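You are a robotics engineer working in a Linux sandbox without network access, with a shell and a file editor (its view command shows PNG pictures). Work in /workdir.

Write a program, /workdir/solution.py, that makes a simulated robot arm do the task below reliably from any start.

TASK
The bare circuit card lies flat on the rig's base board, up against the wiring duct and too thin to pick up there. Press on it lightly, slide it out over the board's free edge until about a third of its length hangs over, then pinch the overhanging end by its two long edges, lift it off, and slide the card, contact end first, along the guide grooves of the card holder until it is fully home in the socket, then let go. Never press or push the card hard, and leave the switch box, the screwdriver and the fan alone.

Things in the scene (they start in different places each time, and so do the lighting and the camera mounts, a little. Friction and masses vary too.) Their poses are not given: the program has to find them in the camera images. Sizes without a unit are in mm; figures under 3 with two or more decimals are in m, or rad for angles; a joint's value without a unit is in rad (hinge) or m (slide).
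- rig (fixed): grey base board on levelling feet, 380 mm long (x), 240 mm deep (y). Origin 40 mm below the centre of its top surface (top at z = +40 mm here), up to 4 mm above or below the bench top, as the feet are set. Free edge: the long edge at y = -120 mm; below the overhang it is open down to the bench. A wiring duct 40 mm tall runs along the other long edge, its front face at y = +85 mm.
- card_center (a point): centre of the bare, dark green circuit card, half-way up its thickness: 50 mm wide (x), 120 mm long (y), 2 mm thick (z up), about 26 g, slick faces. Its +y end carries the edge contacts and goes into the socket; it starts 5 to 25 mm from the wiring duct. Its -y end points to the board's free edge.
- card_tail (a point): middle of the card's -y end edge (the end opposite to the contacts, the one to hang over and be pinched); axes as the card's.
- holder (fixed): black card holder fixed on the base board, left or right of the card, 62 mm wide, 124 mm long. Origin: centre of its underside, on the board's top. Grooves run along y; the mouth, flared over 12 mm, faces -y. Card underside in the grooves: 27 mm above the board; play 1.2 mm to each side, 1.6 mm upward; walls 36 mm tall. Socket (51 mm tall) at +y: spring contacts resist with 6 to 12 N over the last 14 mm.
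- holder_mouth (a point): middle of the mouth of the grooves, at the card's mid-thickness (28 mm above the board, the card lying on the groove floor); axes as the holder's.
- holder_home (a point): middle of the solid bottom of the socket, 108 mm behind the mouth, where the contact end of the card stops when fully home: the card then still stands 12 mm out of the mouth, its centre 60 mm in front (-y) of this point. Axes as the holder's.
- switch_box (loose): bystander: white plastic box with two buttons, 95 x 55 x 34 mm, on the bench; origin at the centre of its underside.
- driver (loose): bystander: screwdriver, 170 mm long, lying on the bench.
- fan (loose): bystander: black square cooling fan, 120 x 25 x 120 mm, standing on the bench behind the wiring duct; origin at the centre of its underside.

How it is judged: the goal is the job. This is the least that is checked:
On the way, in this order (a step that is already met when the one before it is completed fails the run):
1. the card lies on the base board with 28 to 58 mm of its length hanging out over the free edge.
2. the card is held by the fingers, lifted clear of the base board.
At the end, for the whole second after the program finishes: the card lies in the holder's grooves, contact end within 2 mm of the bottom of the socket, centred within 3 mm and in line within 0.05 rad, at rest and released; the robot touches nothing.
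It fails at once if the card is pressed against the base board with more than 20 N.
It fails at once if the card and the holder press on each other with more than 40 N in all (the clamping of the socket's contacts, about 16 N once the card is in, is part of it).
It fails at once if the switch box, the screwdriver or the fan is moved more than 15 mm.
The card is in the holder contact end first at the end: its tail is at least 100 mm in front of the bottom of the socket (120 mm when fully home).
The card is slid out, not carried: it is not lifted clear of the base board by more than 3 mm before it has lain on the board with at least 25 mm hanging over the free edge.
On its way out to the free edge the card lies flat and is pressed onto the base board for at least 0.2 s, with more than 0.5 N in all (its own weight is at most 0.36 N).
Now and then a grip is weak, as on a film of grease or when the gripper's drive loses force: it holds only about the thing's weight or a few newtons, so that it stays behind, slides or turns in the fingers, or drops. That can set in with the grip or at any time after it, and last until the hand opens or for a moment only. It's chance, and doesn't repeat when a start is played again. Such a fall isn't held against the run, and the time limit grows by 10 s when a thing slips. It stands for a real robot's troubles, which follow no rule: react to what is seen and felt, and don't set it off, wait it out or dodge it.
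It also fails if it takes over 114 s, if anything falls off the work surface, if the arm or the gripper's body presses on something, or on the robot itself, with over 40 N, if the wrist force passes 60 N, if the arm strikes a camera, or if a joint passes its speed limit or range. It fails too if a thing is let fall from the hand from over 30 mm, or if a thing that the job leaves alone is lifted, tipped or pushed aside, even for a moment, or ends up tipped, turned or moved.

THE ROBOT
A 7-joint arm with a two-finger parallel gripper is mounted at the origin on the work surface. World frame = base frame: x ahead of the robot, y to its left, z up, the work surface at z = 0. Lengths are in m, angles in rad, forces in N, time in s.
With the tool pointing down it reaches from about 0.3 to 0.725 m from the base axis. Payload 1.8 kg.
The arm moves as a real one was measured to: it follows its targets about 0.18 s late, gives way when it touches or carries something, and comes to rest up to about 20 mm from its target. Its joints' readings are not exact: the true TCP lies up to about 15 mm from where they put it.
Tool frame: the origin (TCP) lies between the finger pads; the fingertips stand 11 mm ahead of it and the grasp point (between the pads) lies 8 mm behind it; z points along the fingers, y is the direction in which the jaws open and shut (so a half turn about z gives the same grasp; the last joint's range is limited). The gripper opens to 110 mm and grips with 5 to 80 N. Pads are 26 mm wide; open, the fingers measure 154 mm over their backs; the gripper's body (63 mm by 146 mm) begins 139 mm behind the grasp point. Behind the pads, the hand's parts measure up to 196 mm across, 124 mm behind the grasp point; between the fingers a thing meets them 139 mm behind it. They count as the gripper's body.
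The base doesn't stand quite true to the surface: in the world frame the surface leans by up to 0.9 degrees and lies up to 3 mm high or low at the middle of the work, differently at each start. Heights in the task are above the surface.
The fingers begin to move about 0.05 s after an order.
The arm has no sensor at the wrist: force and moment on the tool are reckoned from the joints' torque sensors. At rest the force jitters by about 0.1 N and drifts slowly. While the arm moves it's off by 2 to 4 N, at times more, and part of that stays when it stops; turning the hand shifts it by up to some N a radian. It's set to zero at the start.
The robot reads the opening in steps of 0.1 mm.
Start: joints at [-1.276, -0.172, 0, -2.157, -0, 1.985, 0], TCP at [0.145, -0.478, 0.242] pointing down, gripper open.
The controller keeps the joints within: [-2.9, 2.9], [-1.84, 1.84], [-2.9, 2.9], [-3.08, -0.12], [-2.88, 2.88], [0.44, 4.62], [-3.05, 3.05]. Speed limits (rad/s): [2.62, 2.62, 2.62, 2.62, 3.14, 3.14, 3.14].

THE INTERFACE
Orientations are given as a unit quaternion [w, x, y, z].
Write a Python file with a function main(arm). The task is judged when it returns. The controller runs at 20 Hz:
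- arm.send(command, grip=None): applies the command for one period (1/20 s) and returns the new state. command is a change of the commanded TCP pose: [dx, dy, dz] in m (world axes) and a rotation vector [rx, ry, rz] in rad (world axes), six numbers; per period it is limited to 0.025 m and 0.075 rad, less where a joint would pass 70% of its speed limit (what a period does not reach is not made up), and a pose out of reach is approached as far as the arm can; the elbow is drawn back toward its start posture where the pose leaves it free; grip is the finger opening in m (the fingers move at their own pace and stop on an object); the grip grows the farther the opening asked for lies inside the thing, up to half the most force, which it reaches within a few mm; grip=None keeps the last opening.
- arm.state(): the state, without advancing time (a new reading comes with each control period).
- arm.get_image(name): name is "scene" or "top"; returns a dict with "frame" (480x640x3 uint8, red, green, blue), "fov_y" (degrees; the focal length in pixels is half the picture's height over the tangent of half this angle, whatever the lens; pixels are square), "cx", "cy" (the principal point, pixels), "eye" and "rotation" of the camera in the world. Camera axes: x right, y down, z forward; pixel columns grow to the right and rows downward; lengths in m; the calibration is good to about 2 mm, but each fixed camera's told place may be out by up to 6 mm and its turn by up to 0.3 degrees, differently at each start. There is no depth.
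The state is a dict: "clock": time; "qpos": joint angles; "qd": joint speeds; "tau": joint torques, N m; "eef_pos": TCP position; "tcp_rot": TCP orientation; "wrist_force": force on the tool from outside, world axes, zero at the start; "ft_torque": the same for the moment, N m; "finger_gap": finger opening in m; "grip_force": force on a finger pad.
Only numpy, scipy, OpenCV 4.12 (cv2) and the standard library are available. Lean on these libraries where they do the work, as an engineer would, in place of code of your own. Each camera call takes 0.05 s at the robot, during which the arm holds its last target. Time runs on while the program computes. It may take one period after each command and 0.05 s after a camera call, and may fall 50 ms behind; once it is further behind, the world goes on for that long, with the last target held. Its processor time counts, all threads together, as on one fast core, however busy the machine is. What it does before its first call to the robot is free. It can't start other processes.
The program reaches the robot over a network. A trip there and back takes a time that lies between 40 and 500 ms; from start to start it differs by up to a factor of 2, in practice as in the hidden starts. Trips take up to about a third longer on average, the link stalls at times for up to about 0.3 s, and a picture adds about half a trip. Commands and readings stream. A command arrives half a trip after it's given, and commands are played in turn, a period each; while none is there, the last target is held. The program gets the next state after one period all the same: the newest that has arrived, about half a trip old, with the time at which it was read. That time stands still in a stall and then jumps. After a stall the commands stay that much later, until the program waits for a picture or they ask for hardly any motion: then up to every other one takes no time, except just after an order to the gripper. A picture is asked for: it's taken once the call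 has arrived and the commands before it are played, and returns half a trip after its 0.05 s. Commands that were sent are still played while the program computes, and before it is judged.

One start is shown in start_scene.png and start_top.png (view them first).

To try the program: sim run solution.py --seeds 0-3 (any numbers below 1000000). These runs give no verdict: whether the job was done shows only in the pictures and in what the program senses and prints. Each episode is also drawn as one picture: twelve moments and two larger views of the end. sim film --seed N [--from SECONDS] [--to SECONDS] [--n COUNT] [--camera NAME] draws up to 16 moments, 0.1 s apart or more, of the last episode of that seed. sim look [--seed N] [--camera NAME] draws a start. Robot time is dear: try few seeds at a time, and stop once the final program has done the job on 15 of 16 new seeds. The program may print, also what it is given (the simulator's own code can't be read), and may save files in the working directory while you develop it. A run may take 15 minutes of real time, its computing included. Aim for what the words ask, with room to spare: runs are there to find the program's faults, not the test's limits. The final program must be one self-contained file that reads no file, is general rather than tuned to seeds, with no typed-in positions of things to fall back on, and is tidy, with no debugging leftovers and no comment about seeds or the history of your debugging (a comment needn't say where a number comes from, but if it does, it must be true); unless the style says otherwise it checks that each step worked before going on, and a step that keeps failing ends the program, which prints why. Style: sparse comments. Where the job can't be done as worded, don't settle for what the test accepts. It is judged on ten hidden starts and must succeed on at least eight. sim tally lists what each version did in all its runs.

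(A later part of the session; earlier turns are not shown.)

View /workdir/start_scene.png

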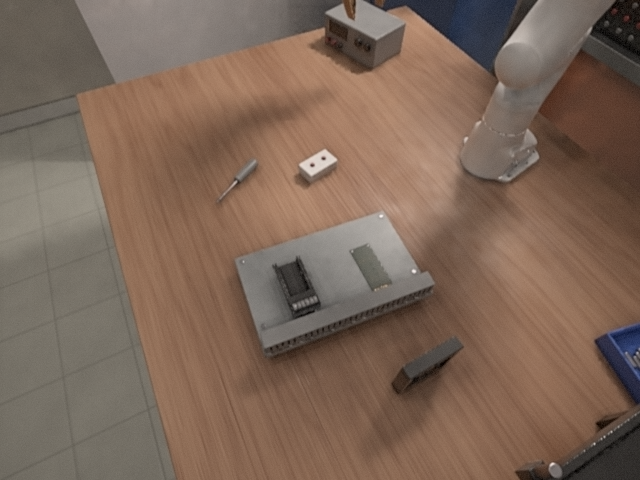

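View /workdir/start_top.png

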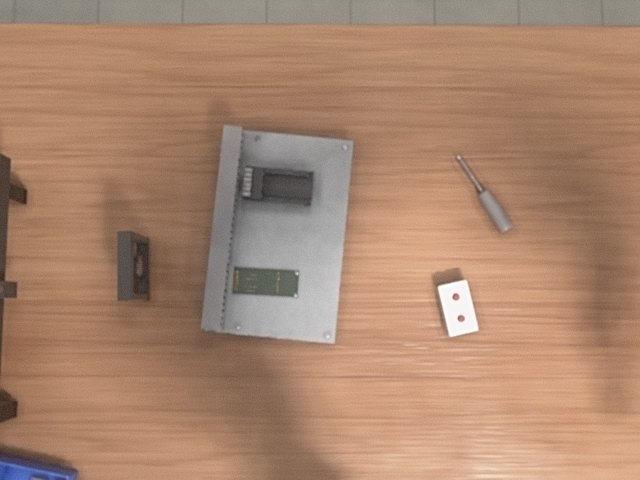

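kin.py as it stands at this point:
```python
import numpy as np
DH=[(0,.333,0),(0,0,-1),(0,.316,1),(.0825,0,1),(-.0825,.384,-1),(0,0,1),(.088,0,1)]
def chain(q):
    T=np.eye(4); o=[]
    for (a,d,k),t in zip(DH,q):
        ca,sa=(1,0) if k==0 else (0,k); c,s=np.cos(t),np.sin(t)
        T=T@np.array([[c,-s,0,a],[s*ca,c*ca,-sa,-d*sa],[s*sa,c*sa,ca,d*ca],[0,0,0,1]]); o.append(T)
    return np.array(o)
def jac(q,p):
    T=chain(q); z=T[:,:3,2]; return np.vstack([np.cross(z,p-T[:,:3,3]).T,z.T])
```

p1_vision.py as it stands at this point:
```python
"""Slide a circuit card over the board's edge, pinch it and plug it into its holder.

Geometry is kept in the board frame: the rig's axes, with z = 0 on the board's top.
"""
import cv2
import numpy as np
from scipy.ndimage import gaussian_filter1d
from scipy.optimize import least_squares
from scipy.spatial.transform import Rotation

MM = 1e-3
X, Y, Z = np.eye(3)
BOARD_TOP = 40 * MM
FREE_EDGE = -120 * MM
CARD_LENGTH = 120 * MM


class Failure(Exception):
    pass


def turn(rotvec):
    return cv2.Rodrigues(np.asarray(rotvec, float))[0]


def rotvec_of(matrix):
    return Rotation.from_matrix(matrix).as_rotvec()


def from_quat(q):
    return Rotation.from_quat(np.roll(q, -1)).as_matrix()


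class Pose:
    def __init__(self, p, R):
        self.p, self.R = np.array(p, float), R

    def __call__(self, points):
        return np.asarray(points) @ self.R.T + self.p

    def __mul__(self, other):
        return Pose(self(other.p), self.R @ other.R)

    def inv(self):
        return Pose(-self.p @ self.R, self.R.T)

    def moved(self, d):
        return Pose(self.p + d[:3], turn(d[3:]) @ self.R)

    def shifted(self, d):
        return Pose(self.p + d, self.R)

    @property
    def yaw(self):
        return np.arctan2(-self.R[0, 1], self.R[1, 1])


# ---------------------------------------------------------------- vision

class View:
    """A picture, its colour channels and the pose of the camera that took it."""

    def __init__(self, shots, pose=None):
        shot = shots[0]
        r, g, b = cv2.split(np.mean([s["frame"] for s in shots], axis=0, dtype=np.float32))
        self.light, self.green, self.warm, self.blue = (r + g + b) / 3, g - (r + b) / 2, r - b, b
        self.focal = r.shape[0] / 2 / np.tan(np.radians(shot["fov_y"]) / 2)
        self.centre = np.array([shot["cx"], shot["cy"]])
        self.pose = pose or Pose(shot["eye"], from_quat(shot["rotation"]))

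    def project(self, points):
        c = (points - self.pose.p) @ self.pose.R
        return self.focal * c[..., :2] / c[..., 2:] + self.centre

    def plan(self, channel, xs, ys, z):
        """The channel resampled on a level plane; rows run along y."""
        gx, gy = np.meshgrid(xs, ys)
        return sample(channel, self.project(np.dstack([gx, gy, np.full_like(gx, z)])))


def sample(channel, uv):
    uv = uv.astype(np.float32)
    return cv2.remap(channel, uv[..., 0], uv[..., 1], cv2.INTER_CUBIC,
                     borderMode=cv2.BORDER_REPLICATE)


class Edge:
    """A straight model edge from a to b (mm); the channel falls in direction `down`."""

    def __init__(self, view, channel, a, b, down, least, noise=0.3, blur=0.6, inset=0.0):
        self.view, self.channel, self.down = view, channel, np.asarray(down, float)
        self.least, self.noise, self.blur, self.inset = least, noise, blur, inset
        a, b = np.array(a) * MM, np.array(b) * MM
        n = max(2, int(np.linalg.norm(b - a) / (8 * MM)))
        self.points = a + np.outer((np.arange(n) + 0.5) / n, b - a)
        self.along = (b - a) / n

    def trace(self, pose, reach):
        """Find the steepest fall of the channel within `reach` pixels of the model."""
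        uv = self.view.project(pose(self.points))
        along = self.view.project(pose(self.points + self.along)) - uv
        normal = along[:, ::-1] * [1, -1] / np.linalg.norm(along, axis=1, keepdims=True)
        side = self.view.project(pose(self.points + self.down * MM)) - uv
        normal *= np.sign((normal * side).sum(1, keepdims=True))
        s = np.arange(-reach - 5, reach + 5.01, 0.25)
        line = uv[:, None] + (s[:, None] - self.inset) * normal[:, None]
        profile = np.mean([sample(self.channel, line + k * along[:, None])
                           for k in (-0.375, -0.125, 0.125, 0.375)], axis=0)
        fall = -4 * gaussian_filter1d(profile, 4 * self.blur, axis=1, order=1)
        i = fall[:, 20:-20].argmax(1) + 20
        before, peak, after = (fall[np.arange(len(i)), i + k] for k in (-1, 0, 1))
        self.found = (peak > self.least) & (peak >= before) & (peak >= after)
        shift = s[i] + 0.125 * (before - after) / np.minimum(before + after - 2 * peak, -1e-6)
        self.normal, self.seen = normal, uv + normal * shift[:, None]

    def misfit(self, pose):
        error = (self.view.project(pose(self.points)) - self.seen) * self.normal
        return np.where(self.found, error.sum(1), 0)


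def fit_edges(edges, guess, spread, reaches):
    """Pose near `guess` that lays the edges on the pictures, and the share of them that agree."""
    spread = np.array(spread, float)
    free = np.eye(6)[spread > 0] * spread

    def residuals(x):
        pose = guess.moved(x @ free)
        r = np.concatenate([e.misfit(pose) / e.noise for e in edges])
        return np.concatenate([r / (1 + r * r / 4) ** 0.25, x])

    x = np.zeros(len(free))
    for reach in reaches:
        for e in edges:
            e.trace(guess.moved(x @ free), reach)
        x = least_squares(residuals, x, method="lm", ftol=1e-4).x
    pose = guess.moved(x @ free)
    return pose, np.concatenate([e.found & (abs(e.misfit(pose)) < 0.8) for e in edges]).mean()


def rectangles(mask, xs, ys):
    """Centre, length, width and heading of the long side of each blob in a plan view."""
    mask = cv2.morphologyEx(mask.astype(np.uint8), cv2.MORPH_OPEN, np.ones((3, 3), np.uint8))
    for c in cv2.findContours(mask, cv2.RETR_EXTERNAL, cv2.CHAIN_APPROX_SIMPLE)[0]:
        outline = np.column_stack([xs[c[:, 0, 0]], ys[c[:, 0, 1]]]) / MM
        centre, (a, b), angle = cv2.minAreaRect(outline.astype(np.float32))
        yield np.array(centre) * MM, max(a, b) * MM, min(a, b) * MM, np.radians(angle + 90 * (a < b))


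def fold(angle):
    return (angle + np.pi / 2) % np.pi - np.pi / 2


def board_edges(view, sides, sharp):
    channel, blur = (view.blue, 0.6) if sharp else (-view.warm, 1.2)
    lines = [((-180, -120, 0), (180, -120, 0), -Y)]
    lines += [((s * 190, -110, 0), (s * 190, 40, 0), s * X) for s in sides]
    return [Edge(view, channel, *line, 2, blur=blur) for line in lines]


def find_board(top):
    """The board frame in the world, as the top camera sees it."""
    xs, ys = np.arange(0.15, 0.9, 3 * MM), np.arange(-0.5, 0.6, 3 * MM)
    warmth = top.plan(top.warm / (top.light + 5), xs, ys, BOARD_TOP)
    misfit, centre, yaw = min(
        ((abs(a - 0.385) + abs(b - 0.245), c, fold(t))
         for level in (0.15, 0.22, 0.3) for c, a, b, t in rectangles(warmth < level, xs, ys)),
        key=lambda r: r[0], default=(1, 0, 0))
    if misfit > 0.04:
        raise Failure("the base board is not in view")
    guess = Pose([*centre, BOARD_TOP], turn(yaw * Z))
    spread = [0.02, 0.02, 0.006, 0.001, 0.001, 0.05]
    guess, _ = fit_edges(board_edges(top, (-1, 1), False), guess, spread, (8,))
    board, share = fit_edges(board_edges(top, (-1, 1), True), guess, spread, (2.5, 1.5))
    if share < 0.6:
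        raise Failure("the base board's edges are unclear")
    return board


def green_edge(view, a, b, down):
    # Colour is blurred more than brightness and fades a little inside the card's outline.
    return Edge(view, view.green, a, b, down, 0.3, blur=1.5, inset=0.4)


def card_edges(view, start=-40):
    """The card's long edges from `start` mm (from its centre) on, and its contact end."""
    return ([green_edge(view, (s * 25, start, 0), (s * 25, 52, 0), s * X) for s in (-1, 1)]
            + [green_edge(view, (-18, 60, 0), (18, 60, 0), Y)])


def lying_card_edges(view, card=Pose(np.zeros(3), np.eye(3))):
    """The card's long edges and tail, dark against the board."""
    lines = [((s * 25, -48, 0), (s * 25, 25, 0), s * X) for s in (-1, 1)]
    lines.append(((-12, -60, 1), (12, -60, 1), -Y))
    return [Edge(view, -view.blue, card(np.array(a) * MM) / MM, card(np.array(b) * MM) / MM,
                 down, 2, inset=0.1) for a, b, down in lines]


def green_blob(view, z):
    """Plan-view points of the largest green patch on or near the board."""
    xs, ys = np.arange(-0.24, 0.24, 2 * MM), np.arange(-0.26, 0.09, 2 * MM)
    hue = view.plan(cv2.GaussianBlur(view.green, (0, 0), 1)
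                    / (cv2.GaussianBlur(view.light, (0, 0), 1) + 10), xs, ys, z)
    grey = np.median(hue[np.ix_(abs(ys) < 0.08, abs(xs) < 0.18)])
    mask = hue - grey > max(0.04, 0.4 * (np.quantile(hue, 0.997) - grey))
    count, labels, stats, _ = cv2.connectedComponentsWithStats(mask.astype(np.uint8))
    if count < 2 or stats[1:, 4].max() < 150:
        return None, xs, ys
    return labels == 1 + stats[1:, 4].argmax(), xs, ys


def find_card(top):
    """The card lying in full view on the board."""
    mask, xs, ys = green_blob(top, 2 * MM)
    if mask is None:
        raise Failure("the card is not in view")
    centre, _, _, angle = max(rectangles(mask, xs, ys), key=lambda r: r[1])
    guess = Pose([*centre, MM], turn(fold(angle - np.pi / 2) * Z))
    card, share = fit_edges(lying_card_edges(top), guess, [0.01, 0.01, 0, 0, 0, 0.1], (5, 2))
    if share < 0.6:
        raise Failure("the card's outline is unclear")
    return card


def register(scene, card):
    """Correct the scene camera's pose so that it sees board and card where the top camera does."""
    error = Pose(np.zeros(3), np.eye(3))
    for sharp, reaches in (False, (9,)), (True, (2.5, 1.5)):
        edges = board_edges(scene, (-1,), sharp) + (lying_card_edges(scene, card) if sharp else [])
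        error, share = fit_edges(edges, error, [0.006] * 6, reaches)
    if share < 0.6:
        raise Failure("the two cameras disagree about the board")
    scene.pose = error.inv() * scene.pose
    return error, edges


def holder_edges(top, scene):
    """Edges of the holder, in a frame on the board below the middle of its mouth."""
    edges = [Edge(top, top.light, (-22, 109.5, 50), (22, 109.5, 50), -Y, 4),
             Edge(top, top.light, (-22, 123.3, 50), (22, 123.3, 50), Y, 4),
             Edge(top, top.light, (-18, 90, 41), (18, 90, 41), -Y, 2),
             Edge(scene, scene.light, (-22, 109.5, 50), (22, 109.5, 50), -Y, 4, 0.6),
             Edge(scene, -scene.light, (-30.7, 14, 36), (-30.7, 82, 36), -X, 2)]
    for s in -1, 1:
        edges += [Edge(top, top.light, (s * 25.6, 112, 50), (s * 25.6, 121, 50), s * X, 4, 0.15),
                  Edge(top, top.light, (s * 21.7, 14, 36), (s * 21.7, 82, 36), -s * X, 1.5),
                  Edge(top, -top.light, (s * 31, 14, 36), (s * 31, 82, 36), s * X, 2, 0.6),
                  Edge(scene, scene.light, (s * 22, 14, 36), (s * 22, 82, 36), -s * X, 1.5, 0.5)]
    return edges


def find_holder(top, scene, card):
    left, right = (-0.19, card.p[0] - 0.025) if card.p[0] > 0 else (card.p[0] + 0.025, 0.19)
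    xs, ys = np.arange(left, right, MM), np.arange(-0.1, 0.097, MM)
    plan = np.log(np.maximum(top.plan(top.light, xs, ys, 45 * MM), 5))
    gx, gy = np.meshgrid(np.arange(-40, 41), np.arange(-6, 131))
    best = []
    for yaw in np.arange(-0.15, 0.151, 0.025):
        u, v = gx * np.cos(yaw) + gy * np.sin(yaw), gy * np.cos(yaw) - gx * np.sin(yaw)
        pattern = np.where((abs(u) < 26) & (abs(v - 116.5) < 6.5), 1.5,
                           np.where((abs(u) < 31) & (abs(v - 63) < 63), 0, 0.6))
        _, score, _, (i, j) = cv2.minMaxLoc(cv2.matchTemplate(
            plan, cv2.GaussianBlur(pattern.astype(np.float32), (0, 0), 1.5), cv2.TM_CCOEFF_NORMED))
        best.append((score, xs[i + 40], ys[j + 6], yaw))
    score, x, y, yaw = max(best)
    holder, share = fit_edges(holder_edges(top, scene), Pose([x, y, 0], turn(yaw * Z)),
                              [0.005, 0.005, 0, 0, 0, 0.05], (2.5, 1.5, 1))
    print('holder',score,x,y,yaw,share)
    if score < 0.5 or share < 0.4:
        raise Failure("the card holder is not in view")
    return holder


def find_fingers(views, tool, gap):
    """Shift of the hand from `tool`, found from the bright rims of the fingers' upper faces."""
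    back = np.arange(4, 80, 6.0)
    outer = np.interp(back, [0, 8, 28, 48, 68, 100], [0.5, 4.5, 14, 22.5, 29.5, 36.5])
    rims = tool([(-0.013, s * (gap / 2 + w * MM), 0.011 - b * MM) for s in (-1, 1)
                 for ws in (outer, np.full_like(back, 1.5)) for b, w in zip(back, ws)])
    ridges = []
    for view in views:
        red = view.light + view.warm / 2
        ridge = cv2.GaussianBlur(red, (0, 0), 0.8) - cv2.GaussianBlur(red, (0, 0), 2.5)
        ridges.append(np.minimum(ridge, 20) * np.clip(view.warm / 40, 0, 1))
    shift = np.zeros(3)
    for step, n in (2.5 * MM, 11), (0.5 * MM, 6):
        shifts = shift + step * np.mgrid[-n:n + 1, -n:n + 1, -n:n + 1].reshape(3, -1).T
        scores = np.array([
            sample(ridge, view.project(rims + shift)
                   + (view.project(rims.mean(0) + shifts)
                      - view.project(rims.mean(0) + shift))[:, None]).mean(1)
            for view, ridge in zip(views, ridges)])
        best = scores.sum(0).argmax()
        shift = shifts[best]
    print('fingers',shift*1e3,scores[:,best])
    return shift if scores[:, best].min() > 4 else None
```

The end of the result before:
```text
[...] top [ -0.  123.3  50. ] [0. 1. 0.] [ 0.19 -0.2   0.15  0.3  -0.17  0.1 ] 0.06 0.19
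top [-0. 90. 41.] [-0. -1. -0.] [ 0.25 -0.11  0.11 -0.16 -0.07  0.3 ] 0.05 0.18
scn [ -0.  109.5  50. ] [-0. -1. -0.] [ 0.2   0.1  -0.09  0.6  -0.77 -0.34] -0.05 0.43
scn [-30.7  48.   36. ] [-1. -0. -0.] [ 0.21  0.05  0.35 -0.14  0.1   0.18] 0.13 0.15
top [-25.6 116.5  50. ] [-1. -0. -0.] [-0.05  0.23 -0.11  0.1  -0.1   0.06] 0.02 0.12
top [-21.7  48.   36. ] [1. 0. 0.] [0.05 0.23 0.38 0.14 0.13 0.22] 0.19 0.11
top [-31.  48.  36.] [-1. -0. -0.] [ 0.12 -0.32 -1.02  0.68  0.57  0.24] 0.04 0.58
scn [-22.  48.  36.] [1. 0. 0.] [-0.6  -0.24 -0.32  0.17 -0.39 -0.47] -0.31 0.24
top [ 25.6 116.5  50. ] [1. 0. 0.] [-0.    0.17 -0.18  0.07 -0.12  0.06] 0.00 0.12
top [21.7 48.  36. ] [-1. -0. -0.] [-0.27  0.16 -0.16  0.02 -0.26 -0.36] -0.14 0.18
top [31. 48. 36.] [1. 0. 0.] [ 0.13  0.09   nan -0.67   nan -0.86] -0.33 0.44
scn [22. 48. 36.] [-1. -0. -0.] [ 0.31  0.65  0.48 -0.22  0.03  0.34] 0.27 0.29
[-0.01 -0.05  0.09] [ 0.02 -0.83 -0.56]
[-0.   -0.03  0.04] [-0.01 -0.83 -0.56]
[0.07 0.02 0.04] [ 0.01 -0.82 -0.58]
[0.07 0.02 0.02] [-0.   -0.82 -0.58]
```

```bash
cd /workdir; cat > p2_arm.py <<'E'


# ---------------------------------------------------------------- arm

RATE = 20
LAG = 9  # periods from a command to the reading that shows its effect
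LINKS = [(0, 0.333, 0), (0, 0, -1), (0, 0.316, 1), (0.0825, 0, 1),
         (-0.0825, 0.384, -1), (0, 0, 1), (0.088, 0, 1)]  # a, d, twist in quarter turns
FRICTION = np.array([6, 20, 6, 21, 21, 16, 25]) * 1e-3  # how far a joint trails its target, rad
SETTLED = np.array([0.7, 0.7, 0.7, 0.8, 1.2, 1.2, 3]) * 1e-3


def jacobian(q, tcp):
    frame, axes, origins = np.eye(4), [], []
    for (a, d, sa), angle in zip(LINKS, q):
        ca, c, s = 1 - abs(sa), np.cos(angle), np.sin(angle)
        frame = frame @ np.array([[c, -s, 0, a], [s * ca, c * ca, -sa, -d * sa],
                                  [s * sa, c * sa, ca, d * ca], [0, 0, 0, 1]])
        axes.append(frame[:3, 2])
        origins.append(frame[:3, 3])
    axes = np.array(axes)
    return np.hstack([np.cross(axes, tcp - np.array(origins)), axes]).T


def between(a, b):
    return np.concatenate([b.p - a.p, rotvec_of(b.R @ a.R.T)])


class Hand:
    """Servos the TCP in the board frame, leading each joint by its learned friction lag."""

    def __init__(self, arm, board):
        self.arm, self.board = arm, board
        self.read(arm.state())
        self.sent = self.reading
        self.goals = [self.reading] * LAG
        self.leads = {1: FRICTION.copy(), -1: -FRICTION}
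        self.side, self.lead = np.zeros(7), np.zeros(7)
        self.push = np.zeros(3)
        self.zero = np.zeros(3)

    def read(self, state):
        self.state = state
        self.reading = Pose(state["eef_pos"], from_quat(state["tcp_rot"]))

    @property
    def pose(self):
        return self.board.inv() * self.reading

    @property
    def goal(self):
        return self.board.inv() * self.goals[-1]

    @property
    def force(self):
        return self.state["wrist_force"] @ self.board.R - self.zero

    def tare(self):
        self.zero = self.zero + self.force

    def calibrate(self, shift):
        """Take note that the hand is really at pose + shift."""
        self.board = self.board.shifted(-self.board.R @ shift)

    def step(self, goal=None, grip=None, learn=True):
        goal = self.goals[-1] if goal is None else self.board * goal
        J = jacobian(self.state["qpos"], self.reading.p)
        inverse = np.linalg.pinv(J)
        ahead = inverse @ between(self.reading, goal)
        if learn:
            self.side = np.where(abs(ahead) > SETTLED, np.sign(ahead), self.side)
            if np.linalg.norm(goal.p - self.goals[-LAG].p) < 15 * MM:
                behind = np.clip(inverse @ between(self.reading, self.goals[-LAG]), -0.006, 0.006)
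                for s, lead in self.leads.items():
                    lead += 0.07 * behind * (self.side == s) * (abs(behind) > SETTLED / 2)
                    lead[:] = s * np.clip(s * lead, 0, 2.2 * FRICTION)
        lead = self.leads[1] * (self.side > 0) + self.leads[-1] * (self.side < 0)
        self.lead += np.clip(lead - self.lead, -FRICTION / 2, FRICTION / 2)
        command = between(self.sent, goal.moved(J @ self.lead).shifted(self.board.R @ self.push))
        # Stay within what the controller plays in one period, so that `sent` remains true.
        command /= max(1, np.linalg.norm(command[:3]) / 0.022, np.linalg.norm(command[3:]) / 0.06,
                       abs(inverse @ command).max() / 0.06)
        self.sent = self.sent.moved(command)
        self.goals = self.goals[1:] + [goal]
        self.read(self.arm.send(command, grip))

    def wait(self, seconds, grip=None, learn=True):
        for _ in range(round(seconds * RATE)):
            self.step(grip=grip, learn=learn)

    def move(self, goal, speed=0.08, grip=None, stop=None):
        """Glide to `goal`; returns False if `stop` cut the move short."""
        start = self.goal
        d = between(start, goal)
        seconds = max(0.3, np.linalg.norm(d[:3]) / speed, np.linalg.norm(d[3:]) / 0.4)
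        for u in np.linspace(0, np.pi, round(seconds * RATE) + 1)[1:]:
            self.step(start.moved(d * (1 - np.cos(u)) / 2), grip)
            if stop and stop():
                return False
        return True

    def settle(self, tolerance=1.5 * MM, seconds=2.5):
        """Hold until the hand, and a point a card's length ahead of it, rest at the goal."""
        calm = 0
        for i in range(round(seconds * RATE)):
            self.step()
            d = between(self.pose, self.goal)
            error = max(np.linalg.norm(d[:3]), np.linalg.norm(d[:3] + np.cross(d[3:], 0.1 * Y)))
            calm = calm + 1 if error < tolerance else 0
            if calm >= 4 and i >= LAG:
                break
        return error
E
cat > t6.py <<'E'
exec(open('p1_vision.py').read()+open('p2_arm.py').read())
import kin,sys
np.set_printoptions(precision=1,suppress=True,linewidth=200)
def fk(q):
    T=kin.chain(q)[-1]; return Pose(T[:3,3]+T[:3,2]*.3373,T[:3,:3])
class Sim:
    def __init__(s,r):
        s.q=np.array([-1.276,-.172,0,-2.157,0,1.985,0]); s.c=s.q.copy(); s.P=fk(s.q); s.f=s.q.copy()
        s.d=np.array([7,23,7,25,24,18,29])*1e-3*r.uniform(.65,1.3,7); s.bias=r.normal(0,.15,7)*s.d
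        s.buf=[s.q.copy()]*r.integers(5,9); s.t=0
    def state(s):
        p=fk(s.q); return dict(qpos=s.q.copy(),eef_pos=p.p,tcp_rot=np.roll(Rotation.from_matrix(p.R).as_quat(),1),wrist_force=np.zeros(3))
    def send(s,c,g):
        s.t+=.05; s.P=s.P.moved(c)
        for _ in range(2): p=fk(s.c); s.c=s.c+np.linalg.pinv(jacobian(s.c,p.p))@between(p,s.P)
        s.buf.append(s.c.copy()); s.f+=.6*(s.buf.pop(0)-s.f); e=s.f+s.bias-s.q
        s.q=s.q+.45*np.sign(e)*np.maximum(abs(e)-s.d,0); return s.state()
D=turn(.61*X)@np.array([[0,-1,0],[-1,0,0],[0,0,-1.]])
for k in range(10):
    r=np.random.default_rng(k); a=Sim(r); h=Hand(a,Pose([.58,.14,.04],np.eye(3))); o=[]
    for p,v in(((.08,-.0,.06),.22),((.085,.01,.03),.05),((.085,-.1,.02),.04),((.085,-.16,.04),.08),((.085,-.15,.0),.05),((.085,-.17,.01),.05),((-.085,-.17,.028),.08),((-.087,-.168,.0265),.05),((-.086,-.168,.028),.05)):
        h.move(Pose(p,D),v); t=a.t; e=h.settle(.001,4); o.append('%.1f/%.1fs'%(e*1e3,a.t-t))
    m=0
    for i in range(70):
        h.step(h.goal.shifted(Y*.001)); d=between(h.pose,h.goal); d=d[:3]+np.cross(d[3:],.1*Y); m=np.maximum(m,abs(d))
    print(*o,m*1e3)
E
python3 t6.py
```

```text
7.1/4.0s 10.1/4.0s 26.5/4.0s 10.7/4.0s 10.1/4.0s 20.8/4.0s 11.9/4.0s 23.4/4.0s 20.6/4.0s [23.8 11.8 13. ]
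14.4/4.0s 9.8/4.0s 8.1/4.0s 14.0/4.0s 13.4/4.0s 9.5/4.0s 9.8/4.0s 13.4/4.0s 14.5/4.0s [13.9 15.   9.2]
12.5/4.0s 11.5/4.0s 6.5/4.0s 6.9/4.0s 21.2/4.0s 14.2/4.0s 3.6/4.0s 4.0/4.0s 17.4/4.0s [19.6 17.1  7.6]
11.9/4.0s 17.0/4.0s 11.7/4.0s 3.3/4.0s 13.7/4.0s 21.7/4.0s 22.9/4.0s 31.0/4.0s 26.0/4.0s [21.9 18.5  7.5]
14.8/4.0s 20.3/4.0s 10.7/4.0s 8.6/4.0s 27.5/4.0s 10.7/4.0s 10.8/4.0s 11.7/4.0s 20.6/4.0s [14.  17.1 17.6]
11.4/4.0s 9.5/4.0s 10.3/4.0s 17.1/4.0s 25.9/4.0s 15.8/4.0s 24.0/4.0s 20.8/4.0s 19.0/4.0s [30.7 16.2 18.4]
5.6/4.0s 14.6/4.0s 8.7/4.0s 23.0/4.0s 17.2/4.0s 4.2/4.0s 14.9/4.0s 4.1/4.0s 9.2/4.0s [24.1 15.3  8.2]
6.4/4.0s 14.3/4.0s 9.0/4.0s 11.7/4.0s 10.8/4.0s 21.4/4.0s 11.4/4.0s 16.8/4.0s 13.1/4.0s [15.7 23.1  7.8]
14.7/4.0s 10.7/4.0s 16.6/4.0s 14.2/4.0s 16.8/4.0s 14.9/4.0s 5.1/4.0s 8.7/4.0s 9.7/4.0s [10.5 18.9  4.2]
14.1/4.0s 12.7/4.0s 27.4/4.0s 26.2/4.0s 7.7/4.0s 13.2/4.0s 11.7/4.0s 19.9/4.0s 18.9/4.0s [17.1 16.5 14.2]
```

```bash
cd /workdir; python3 - <<'E'
s=open('p2_arm.py').read()
a=s.index('        ahead = inverse @'); b=s.index('        lead = self.leads[1] *')
s=s[:a]+'''        if learn:
            self.adapt(J, inverse, goal)
'''+s[b:]
s=s.replace('''    def step(self''','''    def adapt(self, J, inverse, goal):
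        def joint_error(target):
            # Small wrist errors are left alone; the first four joints make up for them.
            d = between(self.reading, target)
            dq = inverse @ d
            dq[4:] *= abs(dq[4:]) > SETTLED[4:]
            reach = J[:3] + np.cross(J[3:].T, self.board.R @ self.focus).T
            dq[:4] += np.linalg.pinv(reach[:, :4]) @ (reach @ (inverse @ d - dq))
            return dq

        ahead = joint_error(goal)
        self.side = np.where(abs(ahead) > SETTLED, np.sign(ahead), self.side)
        self.sides = self.sides[1:] + [self.side]
        if np.linalg.norm(goal.p - self.goals[0].p) < 15 * MM:
            behind = np.clip(joint_error(self.goals[0]), -CL, CL)
            for s, lead in self.leads.items():
                lead += np.where(s * behind > 0, K1 * (self.side == s), K2) * behind * (self.sides[0] == s)
                lead[:] = s * np.clip(s * lead, 0, 2.2 * FRICTION)

    def step(self''').replace('''        self.push =''','''        self.sides = [self.side] * LAG
        self.focus = 0.1*Y
        self.push =''').replace('[0.7, 0.7, 0.7, 0.8, 1.2, 1.2, 3]','[0.8, 0.8, 0.8, 1, 5, 5, 6]')
s=s.replace('''error = max(np.linalg.norm(d[:3]), np.linalg.norm(d[:3] + np.cross(d[3:], 0.1 * Y)))''','''error = max(np.linalg.norm(d[3:]) * 0.08, np.linalg.norm(d[:3] + np.cross(d[3:], self.focus)))''')
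open('p2_arm.py','w').write(s)
s=open('t6.py').read()
s=s[:s.index('for k in range(10)')]+'''
F0=FRICTION.copy()
def trial(v=0):
  E=[];T=[];M=[]
  for k in range(8):
    r=np.random.default_rng(k); a=Sim(r); h=Hand(a,Pose([.58,.14,.04],np.eye(3))); o=[]
    for p,sp in(((.08,-.0,.06),.22),((.085,.01,.03),.05),((.085,-.1,.02),.04),((.085,-.16,.04),.08),((.085,-.15,.0),.05),((.085,-.17,.01),.05),((-.085,-.17,.028),.08),((-.087,-.168,.0265),.05),((-.086,-.168,.028),.05)):
        h.move(Pose(p,D),sp); t=a.t; e=h.settle(.0012,4); o.append('%.1f/%.1fs'%(e*1e3,a.t-t)); E.append(e*1e3);T.append(a.t-t)
    m=0
    for i in range(40):
        h.step(h.goal.shifted(Y*.0007)); d=between(h.pose,h.goal); d=d[:3]+np.cross(d[3:],.1*Y); m=np.maximum(m,abs(d))
    M.append(m*1e3)
    if v: print(*o,m*1e3)
  print(K1,K2,CL,FRICTION*1e3,'err %.1f p90 %.1f time %.1f'%(np.mean(E),np.quantile(E,.9),np.mean(T)),np.mean(M,0),flush=True)
if __name__=='__main__':
 K1,K2,CL=eval(sys.argv[1])
 for f in ([1]*7,[.5,1,.5,1,1,1,1],[0.5,.75,0.5,.75,.75,.75,.75]):
    FRICTION=F0*f; trial()
'''
open('t6.py','w').write(s)
E
export OMP_NUM_THREADS=1 OPENBLAS_NUM_THREADS=1; for a in .03,.1,.01 .05,.1,.01 .07,.1,.01 .05,.2,.01; do python3 t6.py $a & done; wait
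```

```text
0.05 0.2 0.01 [ 6. 20.  6. 21. 21. 16. 25.] err 1.0 p90 1.5 time 1.9 [1.9 8.5 1.5]
0.05 0.1 0.01 [ 6. 20.  6. 21. 21. 16. 25.] err 1.0 p90 1.7 time 2.2 [2.1 8.1 1.9]
0.03 0.1 0.01 [ 6. 20.  6. 21. 21. 16. 25.] err 1.0 p90 1.2 time 2.0 [2.  8.1 1.2]
0.07 0.1 0.01 [ 6. 20.  6. 21. 21. 16. 25.] err 1.9 p90 4.0 time 2.7 [3.1 7.3 1.8]
0.05 0.2 0.01 [ 3. 20.  3. 21. 21. 16. 25.] err 1.3 p90 2.3 time 2.3 [1.8 9.7 1.3]
0.03 0.1 0.01 [ 3. 20.  3. 21. 21. 16. 25.] err 1.3 p90 1.9 time 2.3 [2.2 9.2 1.2]
0.05 0.1 0.01 [ 3. 20.  3. 21. 21. 16. 25.] err 1.2 p90 2.3 time 2.4 [2.  8.9 1.6]
0.07 0.1 0.01 [ 3. 20.  3. 21. 21. 16. 25.] err 1.3 p90 3.1 time 2.3 [3.  8.6 2.1]
0.03 0.1 0.01 [ 3.  15.   3.  15.8 15.8 12.  18.8] err 1.5 p90 2.8 time 2.6 [1.8 8.6 1.2]
0.05 0.1 0.01 [ 3.  15.   3.  15.8 15.8 12.  18.8] err 1.4 p90 2.6 time 2.5 [2.1 8.5 1.5]
0.05 0.2 0.01 [ 3.  15.   3.  15.8 15.8 12.  18.8] err 1.3 p90 2.6 time 2.5 [1.6 9.1 1.2]
0.07 0.1 0.01 [ 3.  15.   3.  15.8 15.8 12.  18.8] err 1.3 p90 2.4 time 2.6 [2.5 8.8 1.6]
```

```bash
cd /workdir; python3 - <<'E'
s=open('p2_arm.py').read()
s=s.replace('-CL, CL','-0.01, 0.01').replace('''                lead += np.where(s * behind > 0, K1 * (self.side == s), K2) * behind * (self.sides[0] == s)
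''','''                gain = np.where(s * behind > 0, 0.04 * (self.side == s), 0.15)
                lead += gain * behind * (self.sides[0] == s)
''').replace('self.focus = 0.1*Y','self.focus = np.zeros(3)').replace('''Hold until the hand, and a point a card's length ahead of it, rest at the goal.''','Hold until the focus (an offset from the TCP) rests at its goal; returns the error.')
open('p2_arm.py','w').write(s)
s=open('p1_vision.py').read()
s=s.replace('''def find_card(top):
    """The card lying in full view on the board."""
    mask, xs, ys = green_blob(top, 2 * MM)
    if mask is None:
        raise Failure("the card is not in view")
    centre, _, _, angle = max(rectangles(mask, xs, ys), key=lambda r: r[1])
    guess = Pose([*centre, MM], turn(fold(angle - np.pi / 2) * Z))
    card, share = fit_edges(lying_card_edges(top), guess, [0.01, 0.01, 0, 0, 0, 0.1], (5, 2))
''','''def spot_card(top):
    """Rough pose of a card that is in full view."""
    mask, xs, ys = green_blob(top, 2 * MM)
    if mask is None:
        raise Failure("the card is not in view")
    centre, _, _, angle = max(rectangles(mask, xs, ys), key=lambda r: r[1])
    return Pose([*centre, MM], turn(fold(angle - np.pi / 2) * Z))


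def track_card(views, guess, spread, pivot=0.0, start=-40):
    """The card near `guess`, turned about the point `pivot` mm along it; None if not there."""
    anchor = Pose(pivot * MM * Y, np.eye(3))
    edges = [e for view in views for e in card_edges(view, start)]
    for e in edges:
        e.points = e.points - anchor.p
    pose, share = fit_edges(edges, guess * anchor, spread, (9, 4, 2))
    print('track',share,(pose.p-(guess*anchor).p)*1e3,rotvec_of(pose.R@guess.R.T)*1e3)
    return pose * anchor.inv() if share > 0.6 else None


def card_depth(top, holder):
    """How far the card reaches into the holder, from its tail; None if it is not in there."""
    xs, ys = np.arange(-12, 13) * MM, np.arange(-130, 85, 0.5) * MM
    gx, gy = np.meshgrid(xs, ys)
    strip = holder(np.dstack([gx, gy, np.full_like(gx, GROOVE)]))
    green = sample(top.green, top.project(strip)).mean(1)
    grey, card = np.quantile(green, 0.3), np.quantile(green, 0.85)
    inside = np.convolve(green > (grey + card) / 2, np.ones(60) / 60)[59:] > 0.97
    if card - grey < 2.5 or not inside.any():
        return None
    guess = holder.shifted(holder.R @ [0, ys[inside.argmax()], GROOVE])
    tail, share = fit_edges([green_edge(top, (-12, 0, 0), (12, 0, 0), -Y)], guess,
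                            [0, 0.02, 0, 0, 0, 0], (3, 2))
    return holder.inv()(tail.p)[1] + CARD_LENGTH if share > 0.5 else None


def find_card(top):
    """The card lying wholly on the board."""
    card, share = fit_edges(lying_card_edges(top), spot_card(top), [0.01, 0.01, 0, 0, 0, 0.1], (5, 2))
''').replace('CARD_LENGTH = 120 * MM\n','CARD_LENGTH = 120 * MM\nGROOVE = 28.8 * MM  # height of the middle of the grooves\nHOME_DEPTH = 108 * MM\n')
open('p1_vision.py','w').write(s)
E
cat > p3_task.py <<'E'


# ---------------------------------------------------------------- task

TILT = np.radians(35)  # leaning back keeps the wrist out of the top camera's view
TIP_DROP, TIP_REACH = 16.5 * MM, 17 * MM  # the leaning fingertips below and ahead of the TCP
NARROW, WIDE, SHUT = 20 * MM, 76 * MM, 42 * MM
OVERHANG = 41 * MM
PINCH = 12 * MM  # TCP from the card's tail
STANDOFF = 8 * MM
PRESS = 5.0


class Slip(Exception):
    pass


def hand_at(p, yaw, tilt=TILT):
    return Pose(p, turn(yaw * Z) @ turn(tilt * X) @ np.array([-Y, -X, -Z]).T)


def overhang(card):
    return FREE_EDGE - card(-CARD_LENGTH / 2 * Y)[1]


class Job:
    def __init__(self, arm):
        self.arm = arm
        top = View([arm.get_image("top") for _ in range(3)])
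        scene = View([arm.get_image("scene") for _ in range(2)])
        board = find_board(top)
        top.pose, scene.pose = board.inv() * top.pose, board.inv() * scene.pose
        self.card = find_card(top)
        register(scene, self.card)
        self.holder = find_holder(top, scene, self.card)
        self.cameras = {"top": top.pose, "scene": scene.pose}
        self.lane = self.card.p[0]
        self.hand = Hand(arm, board)
        self.say('card',self.card.p*1e3,self.card.yaw,'holder',self.holder.p*1e3,self.holder.yaw)

    def say(self, *words):
        print(f"{self.arm.state()['clock']:5.1f} s:", *words)

    def view(self, name, shots=1):
        view = View([self.arm.get_image(name) for _ in range(shots)], self.cameras[name])
        self.hand.read(self.arm.state())
        return view

    def look(self, shots=1):
        return self.view("top"), self.view("scene", shots)

    def calibrate(self, views, limit):
        shift = find_fingers(views, self.hand.pose, self.hand.state["finger_gap"])
        if shift is None or np.linalg.norm(shift) > limit:
            return False
        self.hand.calibrate(shift)
        return True

    def approach(self):
        hand = self.hand
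        for ahead in 0, 0.02, 0.04:
            hand.move(hand_at([*self.card(ahead * Y)[:2], 0.085], self.card.yaw), 0.2, NARROW)
            hand.settle(4 * MM, 1.5)
            if self.calibrate(self.look(), 0.035):
                return
        raise Failure("the cameras do not find the fingers")

    def pressure(self):
        return (self.hand.force[2] + 2 * self.hand.state["grip_force"]) / 2

    def slide_out(self):
        """Press on the card and draw it along until it hangs over the free edge."""
        hand, card = self.hand, self.card
        spot = card(18 * MM * Y)
        hand.move(hand_at([*spot[:2], TIP_DROP + 10 * MM], card.yaw), grip=NARROW)
        hand.settle(2.5 * MM, 2)
        hand.tare()
        while self.pressure() < 2:
            if hand.goal.p[2] < TIP_DROP - 20 * MM:
                raise Failure("the fingers do not meet the card")
            hand.step(hand.goal.shifted(-0.5 * MM * Z))
        start = hand.pose
        self.say('touch',start.p*1e3)
        end = hand_at(start.p - (OVERHANG - overhang(card)) * Y, 0.0)
        start = Pose(start.p, hand.goal.R)
        path = between(start, end)
        hand.push[2] = hand.goal.p[2] - start.p[2]
        periods = int(RATE * max(1, np.linalg.norm(path[:3]) / 0.03))
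        for u in np.clip(np.arange(-10, periods + 15) / periods, 0, 1):
            if self.pressure() > 13:
                break
            hand.push[2] += np.clip((self.pressure() - PRESS) * 0.08, -0.3, 0.8) * MM
            goal = start.moved(path * (1 - np.cos(np.pi * u)) / 2)
            goal.p[2] = hand.pose.p[2]
            hand.step(goal, learn=u > 0)
        self.card = card.shifted((hand.pose.p - start.p) * [1, 1, 0])
        self.card.R = turn((hand.pose.yaw - start.yaw) * Z) @ card.R
        hand.relax()
        hand.move(Pose([*hand.pose.p[:2], 0.04], hand.goal.R), 0.05)

    def above_tail(self, z):
        return hand_at([*self.card((PINCH - CARD_LENGTH / 2) * Y)[:2], z], self.card.yaw)

    def stand_back(self):
        """Find the card afresh, with the hand out of the way."""
        hand = self.hand
        hand.move(Pose([*hand.goal.p[:2], max(hand.goal.p[2], 0.06)], hand.goal.R))
        hand.move(hand_at([hand.goal.p[0], FREE_EDGE - 0.1, 0.07], 0.0))
        hand.wait(0.5)
        views = self.look()
        card = track_card(views, spot_card(views[0]), [0.01, 0.01, 0.02, 0.2, 0.05, 0.1])
        if card is None or abs(card.p[2] - MM) > 5 * MM or card.R[2, 2] < np.cos(0.12):
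            raise Failure("the card has come to lie where it cannot be slid or pinched")
        self.card = Pose([*card.p[:2], MM], turn(card.yaw * Z))

    def bring_to_edge(self):
        hand = self.hand
        for _ in range(4):
            if abs(overhang(self.card) - OVERHANG) > 6 * MM:
                self.slide_out()
            hand.move(self.above_tail(0.035), grip=WIDE)
            hand.settle(3 * MM, 1.5)
            views = self.look()
            self.calibrate(views, 8 * MM)
            card = track_card(views, self.card, [0.01, 0.01, 0, 0, 0, 0.1], start=-15)
            if card is None:
                self.stand_back()
                continue
            self.card = card
            self.say(f"the card hangs over by {overhang(card) / MM:.0f} mm")
            if abs(overhang(card) - OVERHANG) <= 6 * MM:
                return
        raise Failure("the card cannot be slid to the edge")

    def pinch(self):
        hand = self.hand
        hand.tare()
        if not hand.move(self.above_tail(MM), 0.03, stop=lambda: hand.force[2] > 6):
            raise Slip("the fingers met something on the way down")
        hand.settle()
        for gap in np.arange(WIDE, SHUT, -2 * MM):
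            hand.step(grip=gap)
        hand.wait(0.6, SHUT)
        self.say('pinch',hand.pose.p*1e3,hand.goal.p*1e3,hand.state['finger_gap'],hand.state['grip_force'])
        if not self.gripping():
            raise Slip("the fingers closed on nothing")
        # Closing squares the card up between the pads.
        square = turn(hand.pose.yaw_of_jaws * Z)
        along = (self.card.p - hand.pose.p) @ square[:, 1]
        self.held = hand.pose.inv() * Pose([*(hand.pose.p + along * square[:, 1])[:2], MM], square)

    def gripping(self):
        return self.hand.state["finger_gap"] > SHUT + 2 * MM

    def place_card(self, card, speed, stop=None):
        return self.hand.move(card * self.held.inv(), speed, stop=stop)

    def check_hold(self, shots=1):
        """Measure the card in the fingers; a card that has slipped must be taken anew."""
        hand = self.hand
        views = self.look(shots)
        if not self.gripping():
            raise Slip("the card has left the fingers")
        expected = hand.pose * self.held
        card = track_card(views, expected, [0.004, 0.006, 0.002, 0.04, 0, 0.03],
                          pivot=(PINCH - CARD_LENGTH / 2) / MM, start=-20)
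        if card is None:
            raise Slip("the card is not where the fingers should hold it")
        self.held = hand.pose.inv() * card
        if abs(card.R[2, 1]) > 0.07:
            raise Slip("the card has turned in the fingers")
        return card

    def in_line(self, depth):
        """The card in line with the grooves, its contact end `depth` behind the mouth."""
        return self.holder * Pose([0, depth - CARD_LENGTH / 2, GROOVE], np.eye(3))

    def carry(self):
        hand = self.hand
        card, ready = hand.goal * self.held, self.in_line(-STANDOFF)
        hand.focus = (CARD_LENGTH - PINCH) * Y
        self.place_card(Pose([*card.p[:2], GROOVE], card.R), 0.04)
        hand.wait(0.5)
        self.check_hold()
        self.place_card(Pose([card.p[0], ready.p[1] - 6 * MM, GROOVE], ready.R), 0.05)
        self.place_card(ready.shifted(-6 * MM * Y), 0.08)
        for attempt in range(4):
            hand.settle(1.2 * MM)
            card = self.check_hold(2)
            miss = self.holder.inv()(card(CARD_LENGTH / 2 * Y)) - GROOVE * Z
            self.say('miss',miss*1e3,rotvec_of(card.R@ready.R.T)*1e3)
            if attempt and max(abs(miss[[0, 2]])) < 1.3 * MM and abs(card.yaw - ready.yaw) < 0.015:
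                return
            self.place_card(ready, 0.03)

    def insert(self):
        """Feed the card in as far as the fingers can follow it; False if it sticks at the mouth."""
        hand = self.hand
        hand.tare()
        reach = self.held.inv().p[1] + TIP_REACH
        last = CARD_LENGTH / 2 - reach - 7 * MM
        give = np.zeros(3)
        depth = -STANDOFF
        while depth < last:
            depth += (0.6 if depth < 20 * MM else 1.2) * MM
            force = hand.force @ self.holder.R
            if force[1] < -7:
                break
            give += 0.05 * MM * (force - np.clip(force, -2, 2)) * [1, 0, 1]
            hand.step(self.in_line(depth).shifted(self.holder.R @ give) * self.held.inv())
        else:
            hand.wait(0.6)
        depth = self.holder.inv()((hand.pose * self.held)(CARD_LENGTH / 2 * Y))[1]
        self.say('inserted',depth,give*1e3,hand.force)
        return depth > 60 * MM

    def put_down(self):
        """Lay what is left in the fingers back on the board, at the edge."""
        hand = self.hand
        if self.gripping():
            hand.move(hand_at([self.lane, *hand.goal.p[1:]], 0.0), 0.06)
            rest = [self.lane, FREE_EDGE - OVERHANG + PINCH, 2 * MM]
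            hand.move(hand_at([*rest[:2], hand.goal.p[2]], 0.0), 0.04)
            hand.tare()
            hand.move(hand_at(rest, 0.0), 0.02, stop=lambda: hand.force[2] > 3)
            hand.wait(0.5)
        self.let_go()

    def let_go(self):
        for gap in np.arange(SHUT, WIDE, 2 * MM):
            self.hand.step(grip=gap)
        self.hand.wait(0.3, WIDE)
        self.hand.focus = np.zeros(3)

    def behind_tail(self, depth, clearance, tilt):
        p = self.holder([0, depth - CARD_LENGTH - clearance, GROOVE - 2 * MM])
        return hand_at(p, self.holder.yaw, tilt)

    def measure_depth(self):
        self.hand.wait(0.6)
        depth = card_depth(self.view("top", 3), self.holder)
        if depth is None:
            raise Failure("the card is not to be seen in the holder")
        self.say(f"the card is {depth / MM:.1f} mm into the holder")
        return depth

    def push_home(self, depth, force):
        """Push on the tail with upright fingers until the card stops under `force`."""
        hand = self.hand
        hand.move(self.behind_tail(depth, 0.022, 0.0), grip=NARROW)
        hand.settle(2 * MM, 2)
        hand.tare()
        line, axis = hand.goal, self.holder.R[:, 1]
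        lead, trail = 0.0, []
        for _ in range(14 * RATE):
            resistance = -hand.force @ axis
            trail.append((hand.pose.p - line.p) @ axis)
            if resistance > force + 3 or (resistance > force - 1.5 and len(trail) > 10
                                          and trail[-1] - trail[-10] < 0.5 * MM):
                break
            lead += np.clip((force - resistance) * 0.1, -0.5, 0.8) * MM
            along = min(lead, trail[-1] + 3 * MM)
            hand.push = (lead - along) * axis
            hand.step(line.shifted(along * axis), learn=resistance < 2)
        self.say('pushed',resistance,hand.force,self.holder.inv()(hand.pose.p)*1e3)
        hand.relax()
        hand.move(line, 0.06)
        hand.move(self.behind_tail(depth, 0.04, TILT))

    def run(self):
        hand = self.hand
        self.approach()
        for _ in range(4):
            self.bring_to_edge()
            try:
                self.pinch()
                for _ in range(3):
                    self.carry()
                    if self.insert():
                        break
                    self.place_card(self.in_line(-STANDOFF), 0.03)
                else:
                    raise Failure("the card does not enter the grooves")
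                break
            except Slip as slip:
                self.say(slip)
                self.put_down()
                self.stand_back()
        else:
            raise Failure("the card keeps slipping from the fingers")
        self.let_go()
        hand.move(hand.goal.shifted(-0.055 * self.holder.R[:, 1]))
        depth = self.measure_depth()
        for force in 17, 20, 22:
            self.push_home(depth, force)
            depth = self.measure_depth()
            if depth > HOME_DEPTH - 1.5 * MM:
                return
        raise Failure("the card does not go fully home")


def main(arm):
    try:
        Job(arm).run()
        print("The card is home.")
    except Failure as failure:
        print("Stopped:", failure)
E
python3 - <<'E'
s=open('p1_vision.py').read()
s=s.replace('''        return np.arctan2(-self.R[0, 1], self.R[1, 1])
''','''        return np.arctan2(self.R[1, 0], self.R[0, 0])
''')
open('p1_vision.py','w').write(s)
s=open('p3_task.py').read()
s=s.replace('''def overhang(card)''','''def heading(hand):
    return np.arctan2(-hand.R[1, 1], -hand.R[0, 1])


def overhang(card)''').replace('hand.pose.yaw_of_jaws','heading(hand.pose)').replace('hand.pose.yaw - start.yaw','heading(hand.pose) - heading(start)')
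open('p3_task.py','w').write(s)
s=open('p2_arm.py').read()
s=s.replace('''    def adapt(''','''    def relax(self):
        """Fold the push into the goal, so that the next move takes it off smoothly."""
        self.goals[-1] = self.goals[-1].shifted(self.board.R @ self.push)
        self.push = np.zeros(3)

    def adapt(''')
open('p2_arm.py','w').write(s)
E
cat > harness.py <<'E'

_main=main
def main(arm):
    import pickle,sys
    np.set_printoptions(precision=1,suppress=True,linewidth=200)
    L=[];I=[];H=[]
    _init=Job.run
    def run(self): H.append(self); _init(self)
    Job.run=run
    class W:
        def state(s): return arm.state()
        def get_image(s,n):
            im=arm.get_image(n); I.append((n,im,arm.state())); return im
        def send(s,c,grip=None):
            st=arm.send(c,grip); h=H[0].hand; f=sys._getframe(2)
            while f.f_code.co_name in('move','wait','settle','place_card') : f=f.f_back
            L.append((f.f_code.co_name,st,h.board.p,h.board.R,h.goals[-1].p,h.goals[-1].R,h.push.copy(),h.lead.copy(),h.zero.copy())); return st
    try: _main(W())
    finally:
        k='%d'%(I[0][1]['eye'][0]*1e7); print('log',k)
        pickle.dump((L,I),open('d/run_%s.pkl'%k,'wb'))
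E
cat > show.py <<'E'
import pickle,sys
from p1_vision import *
np.set_printoptions(precision=1,suppress=True,linewidth=200,formatter={'float':lambda x:'%6.1f'%x})
L,I=pickle.load(open('d/run_%s.pkl'%sys.argv[1],'rb')); t0,t1,n=map(float,sys.argv[2:5])
for i,(tag,s,bp,bR,gp,gR,push,lead,zero) in enumerate(L):
    if t0<=s['clock']<=t1 and i%n==0:
        print('%5.1f %-8s'%(s['clock'],tag[:8]),(s['eef_pos']-bp)@bR*1e3,(s['eef_pos']-gp)@bR*1e3,rotvec_of(from_quat(s['tcp_rot'])@gR.T)@bR*1e3,s['wrist_force']@bR-zero,'%.1f %.1f p%.1f'%(s['finger_gap']*1e3,s['grip_force'],np.linalg.norm(push)*1e3))
E
cat > b.sh <<'E'
cat p1_vision.py p2_arm.py p3_task.py > solution.py; cat solution.py harness.py > dbg.py
E
sh b.sh; sim run dbg.py --seeds 2
```

```text
seed 2: ran (14.7 s, 0.22 s of it while the program computed)
  peaks (forces smoothed over 0.04 s; joint_speed as a share of its limit): {'wrist_N': 1.64, 'joint_speed': 0.18}
  printed:
    holder 0.6093152761459351 -0.08499999999999991 -0.04699999999999996 -0.05000000000000002 0.9367088607594937
      1.7 s: card [77.4 11.7  1. ] -0.0562800344430934 holder [-82.6 -47.8   0. ] -0.03865755695627154
    fingers [ -5.   -7.5 -30.5] [ 4.2 16.2]
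    Stopped: the fingers do not meet the card
    log 4147281
seed 2 drawn, picture: /workdir/pics/film_9_2.png
1 run
```

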